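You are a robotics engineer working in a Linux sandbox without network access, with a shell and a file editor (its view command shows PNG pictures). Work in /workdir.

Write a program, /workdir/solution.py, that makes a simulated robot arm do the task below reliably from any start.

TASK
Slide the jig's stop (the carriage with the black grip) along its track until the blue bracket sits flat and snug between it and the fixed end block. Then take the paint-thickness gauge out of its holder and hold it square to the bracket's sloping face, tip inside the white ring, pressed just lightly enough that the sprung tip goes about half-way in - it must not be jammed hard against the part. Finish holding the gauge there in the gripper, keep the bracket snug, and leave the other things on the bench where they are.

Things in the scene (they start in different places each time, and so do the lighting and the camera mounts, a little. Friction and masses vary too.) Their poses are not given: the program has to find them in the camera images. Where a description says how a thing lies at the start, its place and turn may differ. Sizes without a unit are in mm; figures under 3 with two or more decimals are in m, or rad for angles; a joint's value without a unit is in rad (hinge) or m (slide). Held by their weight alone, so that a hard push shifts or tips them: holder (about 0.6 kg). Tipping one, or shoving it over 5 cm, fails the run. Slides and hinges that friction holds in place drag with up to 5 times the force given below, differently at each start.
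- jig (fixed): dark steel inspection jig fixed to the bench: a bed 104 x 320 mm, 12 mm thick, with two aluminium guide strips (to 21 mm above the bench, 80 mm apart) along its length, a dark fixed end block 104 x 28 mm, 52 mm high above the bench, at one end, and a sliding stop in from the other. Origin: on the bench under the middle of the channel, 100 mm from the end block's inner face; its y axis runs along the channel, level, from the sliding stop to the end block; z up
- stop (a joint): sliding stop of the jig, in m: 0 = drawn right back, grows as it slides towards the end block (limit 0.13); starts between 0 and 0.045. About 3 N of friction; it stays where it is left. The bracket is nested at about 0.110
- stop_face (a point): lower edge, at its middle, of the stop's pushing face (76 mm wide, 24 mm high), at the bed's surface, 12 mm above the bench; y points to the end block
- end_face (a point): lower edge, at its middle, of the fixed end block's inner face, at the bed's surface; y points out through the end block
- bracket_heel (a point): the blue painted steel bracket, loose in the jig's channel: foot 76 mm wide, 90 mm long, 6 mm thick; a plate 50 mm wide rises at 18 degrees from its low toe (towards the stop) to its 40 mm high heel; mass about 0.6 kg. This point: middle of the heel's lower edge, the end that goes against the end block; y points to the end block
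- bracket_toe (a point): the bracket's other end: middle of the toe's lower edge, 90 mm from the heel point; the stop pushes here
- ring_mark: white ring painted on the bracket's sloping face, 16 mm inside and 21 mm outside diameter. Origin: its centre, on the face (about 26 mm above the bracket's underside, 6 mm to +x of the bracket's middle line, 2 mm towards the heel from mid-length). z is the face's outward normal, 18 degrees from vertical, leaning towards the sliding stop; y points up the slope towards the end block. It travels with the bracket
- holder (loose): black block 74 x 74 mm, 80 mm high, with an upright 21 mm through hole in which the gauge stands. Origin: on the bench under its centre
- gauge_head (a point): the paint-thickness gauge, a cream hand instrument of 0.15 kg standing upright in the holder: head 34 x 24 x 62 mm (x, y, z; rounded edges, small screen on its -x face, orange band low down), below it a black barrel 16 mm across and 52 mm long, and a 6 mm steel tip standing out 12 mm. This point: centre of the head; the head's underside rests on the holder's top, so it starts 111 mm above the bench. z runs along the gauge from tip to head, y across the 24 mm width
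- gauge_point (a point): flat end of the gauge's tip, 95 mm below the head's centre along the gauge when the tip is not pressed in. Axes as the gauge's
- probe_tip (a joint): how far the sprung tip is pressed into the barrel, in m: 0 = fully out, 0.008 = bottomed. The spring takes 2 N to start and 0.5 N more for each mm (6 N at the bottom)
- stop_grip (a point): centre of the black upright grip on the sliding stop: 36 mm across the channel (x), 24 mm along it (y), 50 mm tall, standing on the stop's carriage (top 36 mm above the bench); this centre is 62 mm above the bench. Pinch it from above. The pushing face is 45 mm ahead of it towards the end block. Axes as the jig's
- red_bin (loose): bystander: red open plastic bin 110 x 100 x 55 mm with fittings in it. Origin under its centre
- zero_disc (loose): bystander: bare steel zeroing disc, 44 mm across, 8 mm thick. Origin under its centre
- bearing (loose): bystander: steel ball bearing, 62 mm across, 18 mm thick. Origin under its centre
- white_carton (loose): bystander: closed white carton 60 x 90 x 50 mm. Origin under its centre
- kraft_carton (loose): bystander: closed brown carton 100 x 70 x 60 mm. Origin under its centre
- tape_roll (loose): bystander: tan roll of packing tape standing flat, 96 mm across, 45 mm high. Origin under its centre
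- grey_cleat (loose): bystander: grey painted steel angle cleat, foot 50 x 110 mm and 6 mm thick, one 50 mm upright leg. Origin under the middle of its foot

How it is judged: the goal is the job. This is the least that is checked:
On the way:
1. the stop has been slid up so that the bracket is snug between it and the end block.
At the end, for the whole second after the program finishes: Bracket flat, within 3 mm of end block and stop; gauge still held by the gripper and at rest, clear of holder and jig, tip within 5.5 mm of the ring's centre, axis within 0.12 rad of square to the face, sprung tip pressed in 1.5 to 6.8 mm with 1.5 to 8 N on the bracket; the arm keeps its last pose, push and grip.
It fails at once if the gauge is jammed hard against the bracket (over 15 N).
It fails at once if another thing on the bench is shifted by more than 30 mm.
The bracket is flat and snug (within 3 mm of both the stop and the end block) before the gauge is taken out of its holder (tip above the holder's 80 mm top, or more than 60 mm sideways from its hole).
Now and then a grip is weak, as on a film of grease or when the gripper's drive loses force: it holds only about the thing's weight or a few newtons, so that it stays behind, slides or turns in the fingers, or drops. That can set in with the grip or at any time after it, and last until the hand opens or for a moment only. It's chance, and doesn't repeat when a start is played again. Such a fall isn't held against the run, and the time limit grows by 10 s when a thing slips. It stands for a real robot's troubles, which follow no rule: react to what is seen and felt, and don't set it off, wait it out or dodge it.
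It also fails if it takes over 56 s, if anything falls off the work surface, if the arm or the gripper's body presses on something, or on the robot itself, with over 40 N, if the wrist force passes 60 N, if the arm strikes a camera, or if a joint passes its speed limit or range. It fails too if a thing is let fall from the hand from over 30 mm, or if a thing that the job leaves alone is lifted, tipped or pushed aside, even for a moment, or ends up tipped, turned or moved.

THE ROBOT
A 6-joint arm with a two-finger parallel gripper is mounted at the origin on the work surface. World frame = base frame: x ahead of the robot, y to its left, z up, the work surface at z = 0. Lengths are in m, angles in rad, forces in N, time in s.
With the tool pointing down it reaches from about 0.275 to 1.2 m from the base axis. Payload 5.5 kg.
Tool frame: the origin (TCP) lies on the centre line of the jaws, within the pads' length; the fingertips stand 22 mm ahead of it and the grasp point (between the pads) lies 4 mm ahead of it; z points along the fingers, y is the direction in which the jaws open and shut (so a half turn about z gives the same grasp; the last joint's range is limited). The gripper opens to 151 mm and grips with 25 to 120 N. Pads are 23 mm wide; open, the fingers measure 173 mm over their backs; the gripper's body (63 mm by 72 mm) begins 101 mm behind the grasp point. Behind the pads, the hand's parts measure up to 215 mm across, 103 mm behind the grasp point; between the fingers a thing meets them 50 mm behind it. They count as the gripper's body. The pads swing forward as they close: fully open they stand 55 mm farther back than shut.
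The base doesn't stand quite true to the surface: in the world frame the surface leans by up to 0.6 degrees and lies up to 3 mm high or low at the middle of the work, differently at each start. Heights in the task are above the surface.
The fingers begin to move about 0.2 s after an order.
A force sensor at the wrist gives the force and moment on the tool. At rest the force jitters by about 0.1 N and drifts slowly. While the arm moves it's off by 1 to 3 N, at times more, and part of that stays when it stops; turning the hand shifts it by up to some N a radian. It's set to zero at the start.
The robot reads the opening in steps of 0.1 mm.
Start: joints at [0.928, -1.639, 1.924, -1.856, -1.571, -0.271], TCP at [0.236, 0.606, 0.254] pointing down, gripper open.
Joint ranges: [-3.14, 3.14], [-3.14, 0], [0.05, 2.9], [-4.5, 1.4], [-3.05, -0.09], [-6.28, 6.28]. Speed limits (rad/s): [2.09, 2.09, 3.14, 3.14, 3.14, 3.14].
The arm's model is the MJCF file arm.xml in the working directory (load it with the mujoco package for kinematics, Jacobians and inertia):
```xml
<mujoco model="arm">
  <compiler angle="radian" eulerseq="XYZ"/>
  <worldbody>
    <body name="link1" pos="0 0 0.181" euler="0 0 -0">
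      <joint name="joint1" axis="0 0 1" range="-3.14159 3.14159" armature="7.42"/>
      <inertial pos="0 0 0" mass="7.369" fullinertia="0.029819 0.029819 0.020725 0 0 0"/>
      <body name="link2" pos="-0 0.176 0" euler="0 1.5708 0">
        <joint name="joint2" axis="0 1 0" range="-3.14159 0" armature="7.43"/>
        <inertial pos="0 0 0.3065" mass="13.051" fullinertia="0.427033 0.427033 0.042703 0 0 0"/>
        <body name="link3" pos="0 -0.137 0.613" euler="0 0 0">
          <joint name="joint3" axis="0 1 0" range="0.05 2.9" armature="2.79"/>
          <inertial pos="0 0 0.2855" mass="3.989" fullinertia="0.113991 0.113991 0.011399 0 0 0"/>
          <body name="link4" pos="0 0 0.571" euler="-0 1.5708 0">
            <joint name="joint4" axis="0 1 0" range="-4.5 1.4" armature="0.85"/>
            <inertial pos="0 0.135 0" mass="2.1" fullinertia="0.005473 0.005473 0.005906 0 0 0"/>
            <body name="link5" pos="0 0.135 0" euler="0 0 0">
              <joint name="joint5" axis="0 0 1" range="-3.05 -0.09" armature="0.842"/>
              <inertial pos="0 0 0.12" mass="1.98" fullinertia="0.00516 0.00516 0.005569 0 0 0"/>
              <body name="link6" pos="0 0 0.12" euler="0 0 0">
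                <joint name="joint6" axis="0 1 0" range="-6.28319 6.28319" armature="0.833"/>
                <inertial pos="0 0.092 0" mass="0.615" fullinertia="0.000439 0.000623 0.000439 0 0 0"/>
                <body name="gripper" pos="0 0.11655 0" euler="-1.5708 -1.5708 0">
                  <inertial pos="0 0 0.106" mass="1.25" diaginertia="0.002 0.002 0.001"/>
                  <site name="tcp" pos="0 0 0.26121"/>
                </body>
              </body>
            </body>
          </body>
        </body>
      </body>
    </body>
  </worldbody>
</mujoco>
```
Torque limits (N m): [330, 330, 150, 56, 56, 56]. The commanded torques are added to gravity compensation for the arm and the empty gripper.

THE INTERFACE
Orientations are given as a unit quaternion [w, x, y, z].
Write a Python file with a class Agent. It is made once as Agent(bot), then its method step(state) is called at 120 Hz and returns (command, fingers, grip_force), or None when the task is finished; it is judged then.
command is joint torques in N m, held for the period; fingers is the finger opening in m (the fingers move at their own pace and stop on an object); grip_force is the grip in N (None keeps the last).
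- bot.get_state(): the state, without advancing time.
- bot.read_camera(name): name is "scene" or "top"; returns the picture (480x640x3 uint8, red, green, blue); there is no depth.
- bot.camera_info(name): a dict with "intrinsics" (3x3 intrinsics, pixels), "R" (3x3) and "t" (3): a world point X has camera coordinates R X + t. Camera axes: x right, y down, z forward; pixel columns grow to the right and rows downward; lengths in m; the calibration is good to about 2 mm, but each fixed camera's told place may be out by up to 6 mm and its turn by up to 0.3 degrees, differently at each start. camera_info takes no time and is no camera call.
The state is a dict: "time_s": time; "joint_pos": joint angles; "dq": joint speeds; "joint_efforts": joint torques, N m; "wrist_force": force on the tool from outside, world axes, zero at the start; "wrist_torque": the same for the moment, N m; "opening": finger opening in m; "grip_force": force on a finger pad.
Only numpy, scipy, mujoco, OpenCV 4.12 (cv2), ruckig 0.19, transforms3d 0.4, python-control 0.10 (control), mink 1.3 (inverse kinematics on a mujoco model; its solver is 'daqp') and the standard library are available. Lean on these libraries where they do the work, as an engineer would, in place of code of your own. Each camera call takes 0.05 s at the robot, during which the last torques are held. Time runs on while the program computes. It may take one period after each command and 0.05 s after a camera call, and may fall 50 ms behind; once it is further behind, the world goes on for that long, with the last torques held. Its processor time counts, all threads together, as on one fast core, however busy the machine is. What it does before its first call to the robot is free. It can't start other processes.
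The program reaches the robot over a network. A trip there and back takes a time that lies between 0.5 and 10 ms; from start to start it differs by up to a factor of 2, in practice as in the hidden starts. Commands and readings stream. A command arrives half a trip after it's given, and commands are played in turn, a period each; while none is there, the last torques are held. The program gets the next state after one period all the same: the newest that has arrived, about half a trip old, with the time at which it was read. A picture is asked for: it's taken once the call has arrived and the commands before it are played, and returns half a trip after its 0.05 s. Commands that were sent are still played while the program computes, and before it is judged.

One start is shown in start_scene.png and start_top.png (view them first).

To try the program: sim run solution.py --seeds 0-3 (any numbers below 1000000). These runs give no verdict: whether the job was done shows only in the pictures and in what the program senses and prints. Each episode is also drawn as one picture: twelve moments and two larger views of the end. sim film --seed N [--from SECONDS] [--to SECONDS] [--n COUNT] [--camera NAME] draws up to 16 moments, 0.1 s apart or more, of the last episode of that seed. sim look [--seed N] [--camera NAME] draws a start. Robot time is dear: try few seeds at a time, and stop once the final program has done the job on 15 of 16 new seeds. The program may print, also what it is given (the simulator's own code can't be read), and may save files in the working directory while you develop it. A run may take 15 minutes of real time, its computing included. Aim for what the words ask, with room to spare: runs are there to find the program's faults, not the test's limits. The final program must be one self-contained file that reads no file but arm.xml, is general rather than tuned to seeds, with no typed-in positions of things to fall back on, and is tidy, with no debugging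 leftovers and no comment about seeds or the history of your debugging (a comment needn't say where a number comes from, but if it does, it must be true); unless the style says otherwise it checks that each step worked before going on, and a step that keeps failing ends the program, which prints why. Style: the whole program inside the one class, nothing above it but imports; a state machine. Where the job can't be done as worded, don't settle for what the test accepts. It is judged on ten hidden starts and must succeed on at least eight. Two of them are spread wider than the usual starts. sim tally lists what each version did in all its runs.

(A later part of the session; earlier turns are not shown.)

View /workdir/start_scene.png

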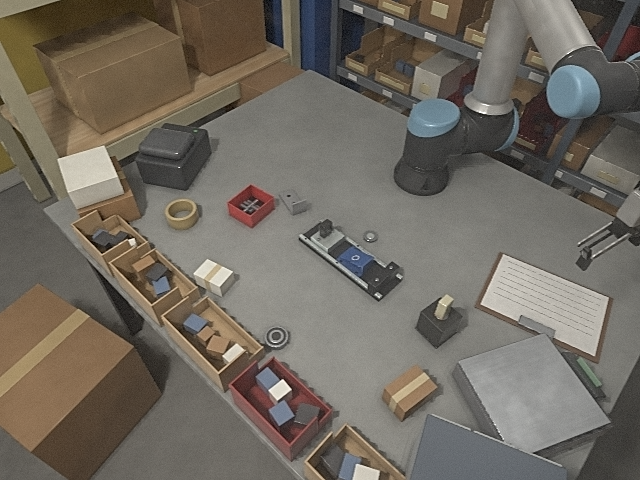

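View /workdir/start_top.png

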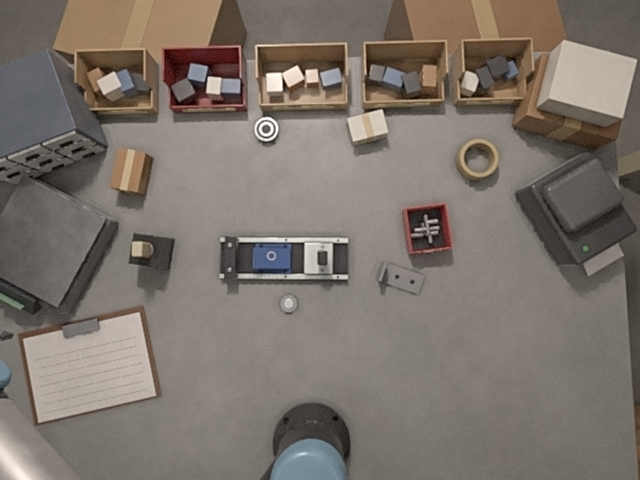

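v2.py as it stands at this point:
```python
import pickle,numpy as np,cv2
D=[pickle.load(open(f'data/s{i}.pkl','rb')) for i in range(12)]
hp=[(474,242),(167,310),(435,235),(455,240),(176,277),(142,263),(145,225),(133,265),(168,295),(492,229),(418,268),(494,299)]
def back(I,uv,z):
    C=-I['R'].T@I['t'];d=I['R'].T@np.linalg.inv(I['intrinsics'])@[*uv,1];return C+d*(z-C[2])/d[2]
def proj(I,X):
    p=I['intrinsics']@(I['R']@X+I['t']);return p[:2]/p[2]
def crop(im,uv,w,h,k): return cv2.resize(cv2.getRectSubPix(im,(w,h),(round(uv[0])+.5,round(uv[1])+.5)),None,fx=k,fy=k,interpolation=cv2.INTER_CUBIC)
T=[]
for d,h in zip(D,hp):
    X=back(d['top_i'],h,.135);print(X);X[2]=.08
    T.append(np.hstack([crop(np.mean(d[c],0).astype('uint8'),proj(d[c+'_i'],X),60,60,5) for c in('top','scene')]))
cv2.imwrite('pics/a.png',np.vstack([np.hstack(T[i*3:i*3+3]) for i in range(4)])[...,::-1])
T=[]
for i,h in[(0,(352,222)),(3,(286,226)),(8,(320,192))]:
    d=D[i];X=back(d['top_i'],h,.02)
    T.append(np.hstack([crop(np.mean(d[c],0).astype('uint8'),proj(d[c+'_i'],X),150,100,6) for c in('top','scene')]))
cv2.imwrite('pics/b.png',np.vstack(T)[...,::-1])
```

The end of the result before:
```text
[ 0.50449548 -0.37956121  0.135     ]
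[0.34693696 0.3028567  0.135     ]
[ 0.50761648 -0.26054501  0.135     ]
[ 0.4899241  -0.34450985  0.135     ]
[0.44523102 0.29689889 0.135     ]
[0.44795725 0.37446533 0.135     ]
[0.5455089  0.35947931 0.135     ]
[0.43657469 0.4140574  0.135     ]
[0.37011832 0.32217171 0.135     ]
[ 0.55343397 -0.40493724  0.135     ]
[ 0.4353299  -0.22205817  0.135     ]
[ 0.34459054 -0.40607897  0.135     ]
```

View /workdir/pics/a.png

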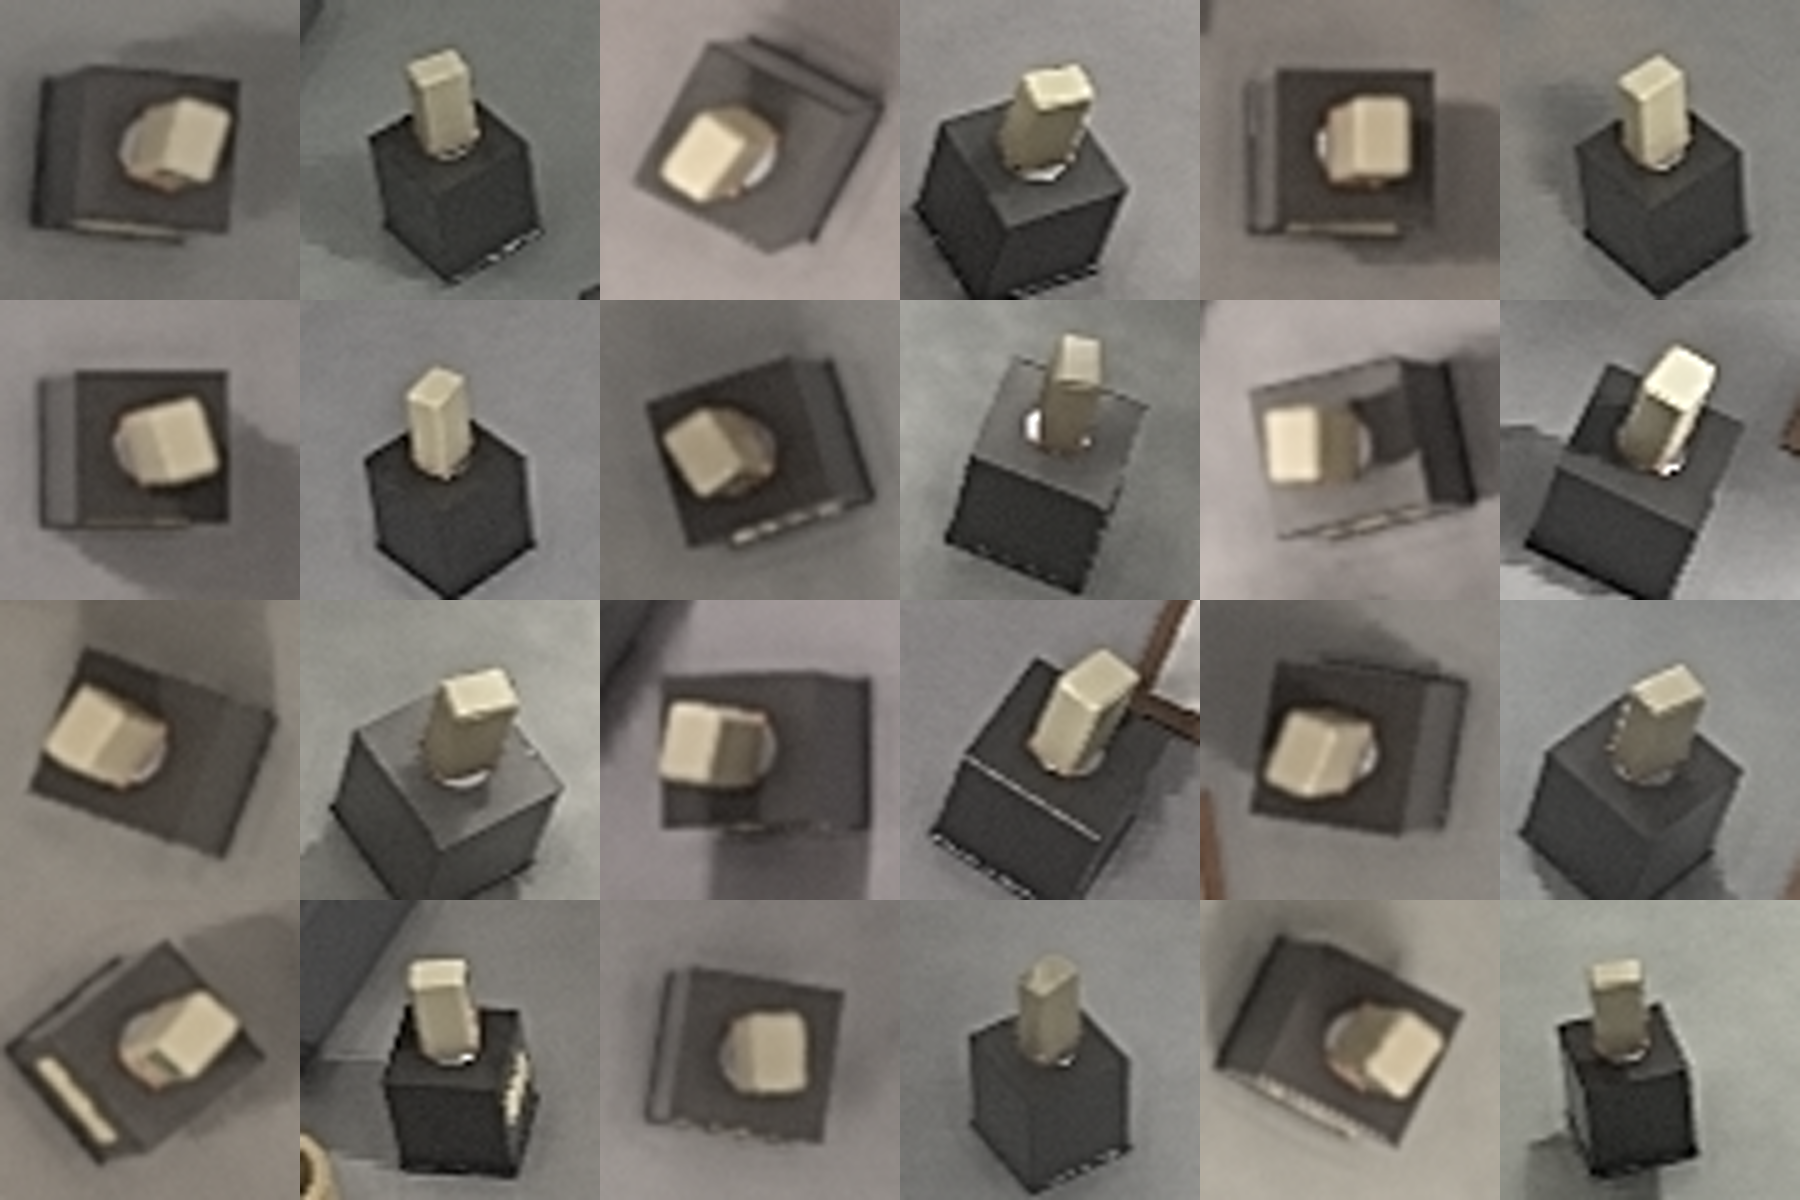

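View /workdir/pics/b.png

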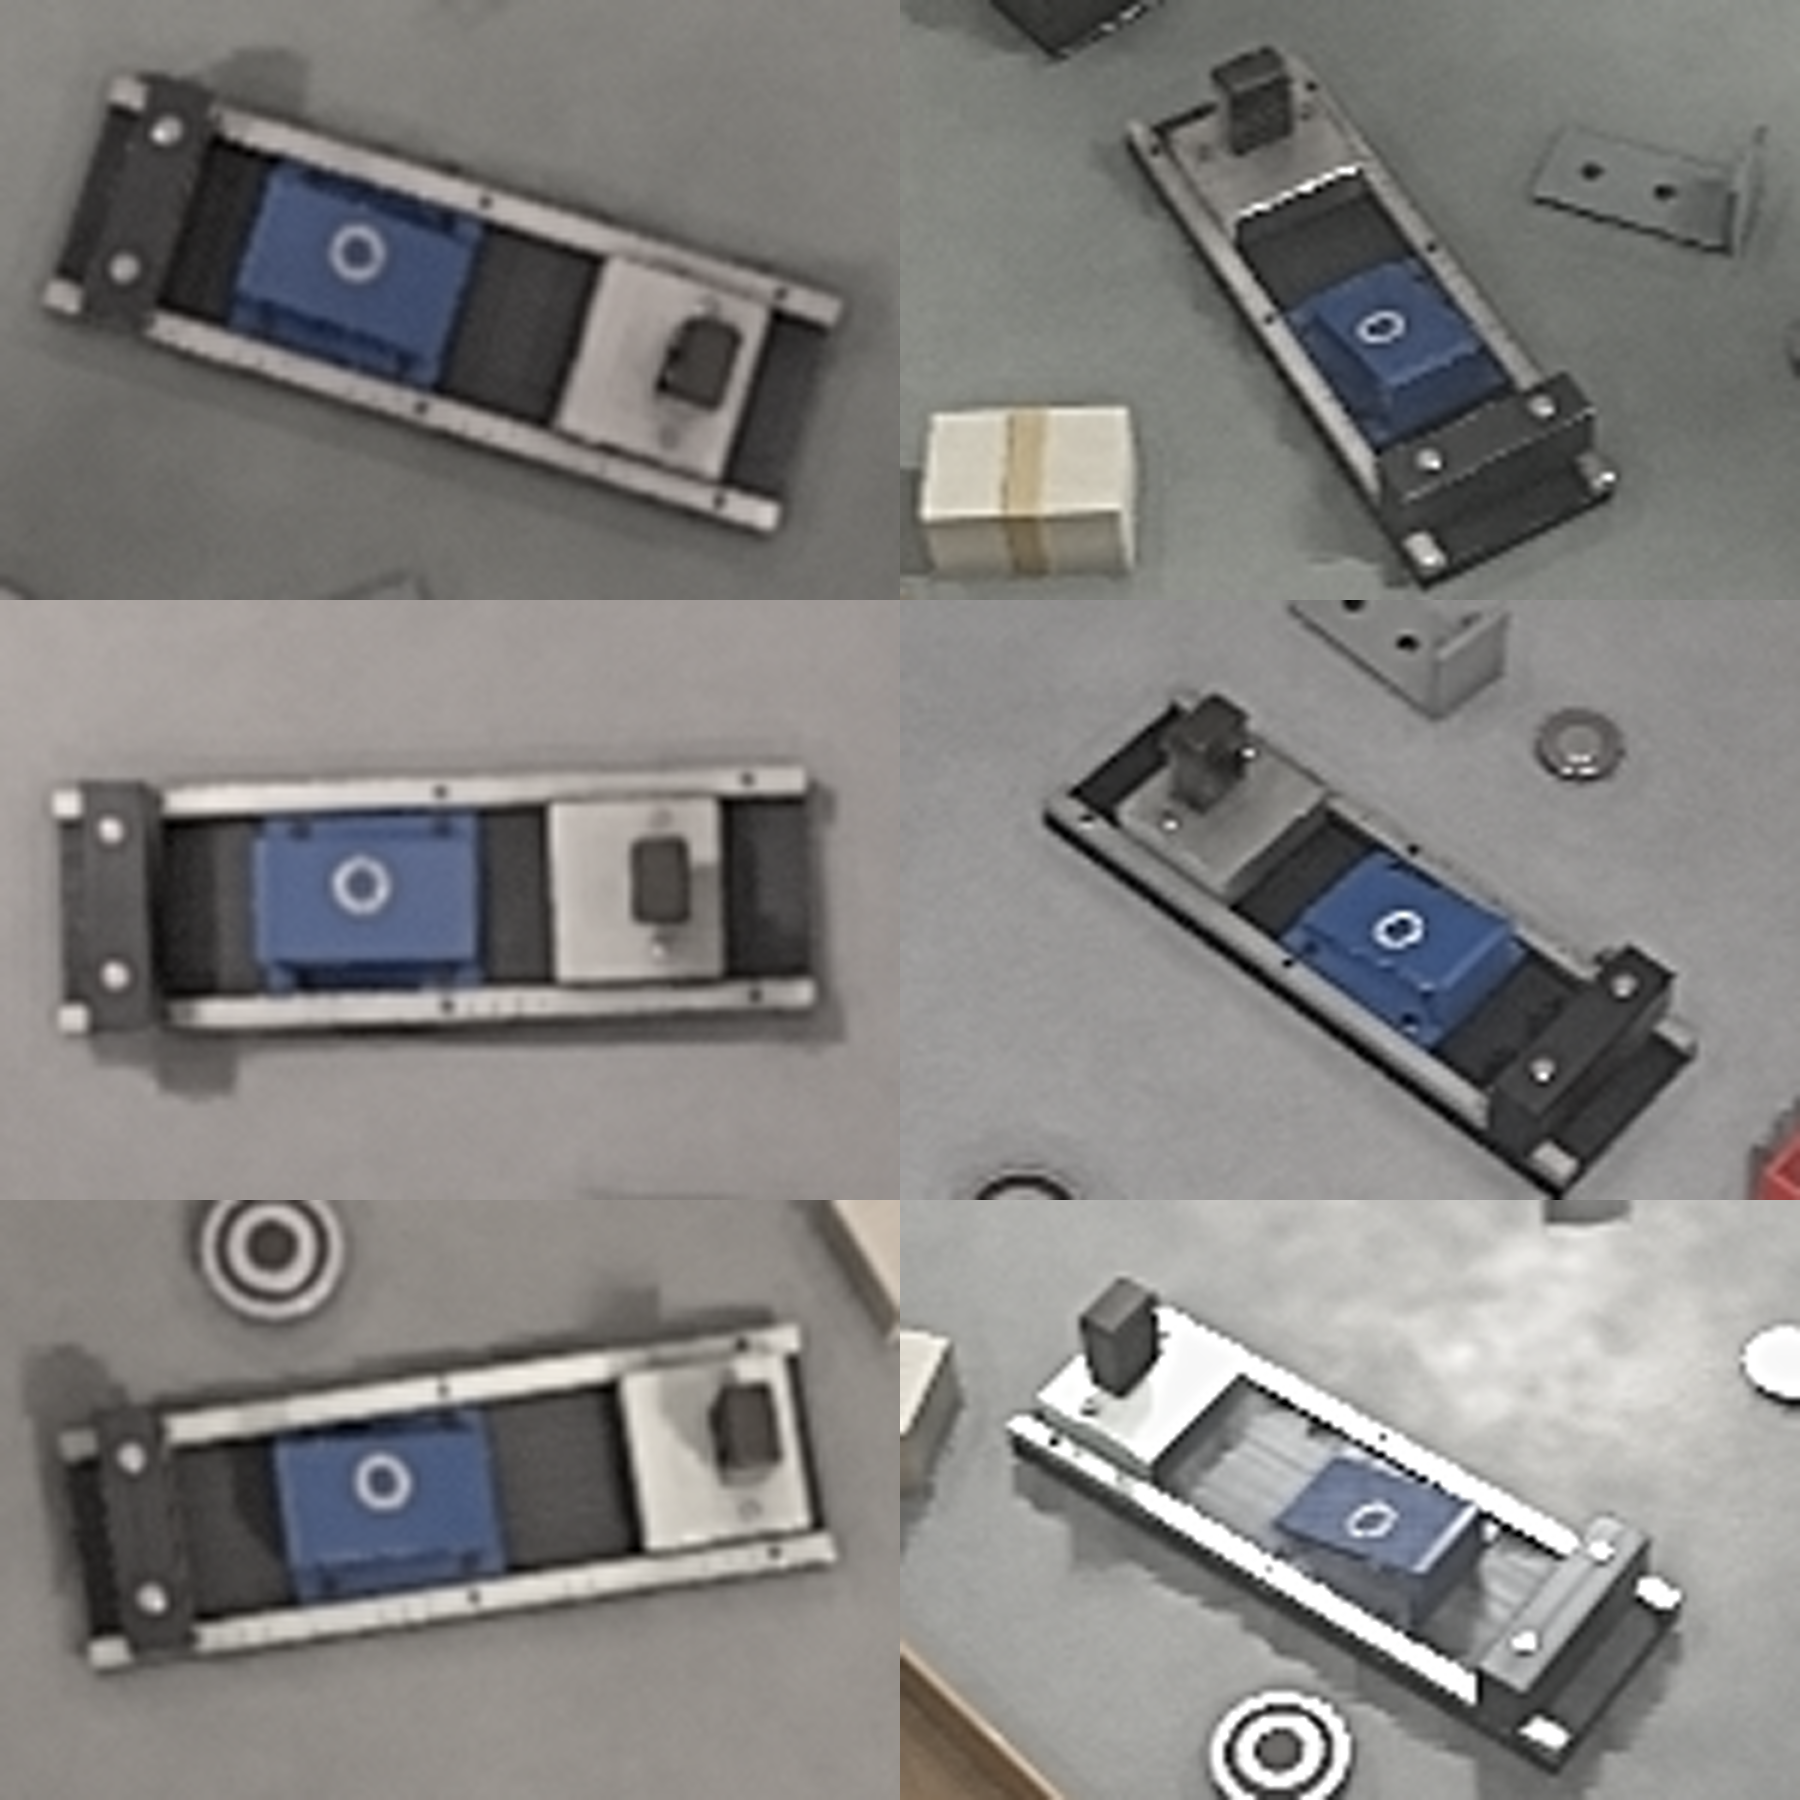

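```bash
cd /workdir; cat > ident.py <<'E'
import numpy as np, pickle, mujoco
from scipy.spatial.transform import Rotation as Rot
class Agent:
    def __init__(s,bot):
        s.m=mujoco.MjModel.from_xml_path('arm.xml');s.m.opt.gravity[:]=0;s.d=mujoco.MjData(s.m)
        s.bot=bot;s.st=bot.get_state();s.q=s.st['joint_pos'].copy();s.v=np.zeros(6);s.p,s.R,_=s.fk(s.q)
        s.I=np.zeros(6);s.g=s.run();s.log=[];s.f=.06;s.ims=[]
    def fk(s,q):
        s.d.qpos[:]=q;mujoco.mj_kinematics(s.m,s.d);mujoco.mj_comPos(s.m,s.d);J=np.zeros((6,6));mujoco.mj_jacSite(s.m,s.d,J[:3],J[3:],0)
        return s.d.site_xpos[0].copy(),s.d.site_xmat[0].reshape(3,3).copy(),J
    def move(s,p,T,rv=(0,0,0),lin=False):
        p0,R0=s.p.copy(),s.R.copy();n=int(T*120)
        for i in range(1,n+1):
            u=i/n;u=u if lin else u**3*(10-15*u+6*u*u)
            s.p=p0+u*(np.array(p)-p0);s.R=Rot.from_rotvec(np.array(rv)*u).as_matrix()@R0;yield
    def run(s):
        print(s.R)
        yield from s.move(s.p,.5)
        yield from s.move([.55,0,.25],1.8)
        yield from s.move(s.p,.7)
        s.f=.024
        yield from s.move(s.p,1.2,(0,0,1.5))
        yield from s.move([.55,0,.18],.8,(.3,0,0))
        yield from s.move(s.p,1)
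        yield from s.move(s.p+[0,.003,-.01],2.5,lin=True)
        yield from s.move(s.p,1)
        s.ims=[s.bot.read_camera(c) for c in('top','scene')]
        yield from s.move(s.p,.3)
        yield from s.move(s.p+[0,-.003,.01],1,lin=True)
        yield from s.move([.45,.3,.3],1.2,(-.3,.3,-1))
        yield from s.move([.6,.1,.25],1.2,(0,-.5,0))
        yield from s.move(s.p,.7)
    def step(s,st):
        s.st=st
        try: next(s.g)
        except StopIteration:
            pickle.dump((s.log,s.ims),open('data/id%d.pkl'%(abs(int(s.bot.camera_info('top')['t'][0]*1e7))%1000000),'wb'));return None
        q=s.q.copy()
        for _ in range(2):
            p,R,J=s.fk(q);q=q+np.linalg.solve(J,np.r_[s.p-p,Rot.from_matrix(s.R@R.T).as_rotvec()])
        v=(q-s.q)*120;a=(v-s.v)*120;s.q,s.v=q,v
        e=q-st['joint_pos'];s.I+=e/120
        p,R,J=s.fk(st['joint_pos'])
        s.d.qvel[:]=v;s.d.qacc[:]=a+400*e+32*(v-st['dq'])+1500*s.I;mujoco.mj_inverse(s.m,s.d);tau=s.d.qfrc_inverse.copy()
        s.log.append(dict(st,tau=tau,qd=q,vd=v,pd=s.p.copy(),p=p))
        return tau,s.f,40
E
sim run ident.py --seeds 0-1
cat > pid.py <<'E'
import pickle,numpy as np,matplotlib.pyplot as plt,glob,cv2
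fig,A=plt.subplots(6,2,figsize=(20,18))
for k,f in enumerate(sorted(glob.glob('data/id*'))):
    L,ims=pickle.load(open(f,'rb'));g=lambda n:np.array([l[n] for l in L]);t=g('time_s')
    for a,y in zip(A[:,k],[g('dq'),g('tau'),(g('p')-g('pd'))*1e3,g('wrist_force'),g('wrist_torque'),g('opening')]): a.plot(t,y);a.grid()
    print(np.unique(np.diff(t).round(4),return_counts=True),g('joint_pos')[:50].std(0),g('dq')[:50].std(0))
plt.tight_layout();plt.savefig('pics/a.png',dpi=90)
cv2.imwrite('pics/b.png',cv2.resize(np.hstack(ims)[...,::-1],None,fx=1.5,fy=1.5))
E
python pid.py
```

View /workdir/pics/a.png

View /workdir/pics/b.png

```text
seed 0: ran (15.4 s, 0.08 s of it while the program computed)
  peaks (forces smoothed over 0.04 s; joint_speed as a share of its limit): {'wrist_N': 4.15, 'joint_speed': 0.91}
  printed:
    [[ 3.63277905e-01  9.31680311e-01 -9.80627792e-04]
     [ 9.31679477e-01 -3.63278969e-01 -1.31991371e-03]
     [-1.58597907e-03 -4.34135302e-04 -9.99998648e-01]]
seed 1: ran (15.38 s, 0.07 s of it while the program computed)
  peaks (forces smoothed over 0.04 s; joint_speed as a share of its limit): {'wrist_N': 4.05, 'joint_speed': 0.91}
  printed:
    [[ 3.63283337e-01  9.31678198e-01 -9.75859650e-04]
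     [ 9.31677378e-01 -3.63284389e-01 -1.30972507e-03]
     [-1.57475687e-03 -4.33385068e-04 -9.99998666e-01]]
seed 0 drawn, picture: /workdir/pics/film_14_0.png
seed 1 drawn, picture: /workdir/pics/film_14_1.png
2 run
(array([0.0083, 0.0084, 0.125 ]), array([1111,  555,    1])) [1.43366066e-05 6.77652707e-06 2.31079234e-05 1.05201869e-05
 1.93714851e-05 9.13699999e-06] [0.00072792 0.00089046 0.00096982 0.00087191 0.00074311 0.00068779]
(array([0.0083, 0.0084, 0.125 ]), array([1111,  555,    1])) [1.53417410e-05 1.43304122e-05 2.05243615e-05 2.12593219e-05
 9.61668111e-06 1.01802520e-05] [0.00077301 0.00114475 0.00154398 0.00096066 0.00078957 0.00066628]
```

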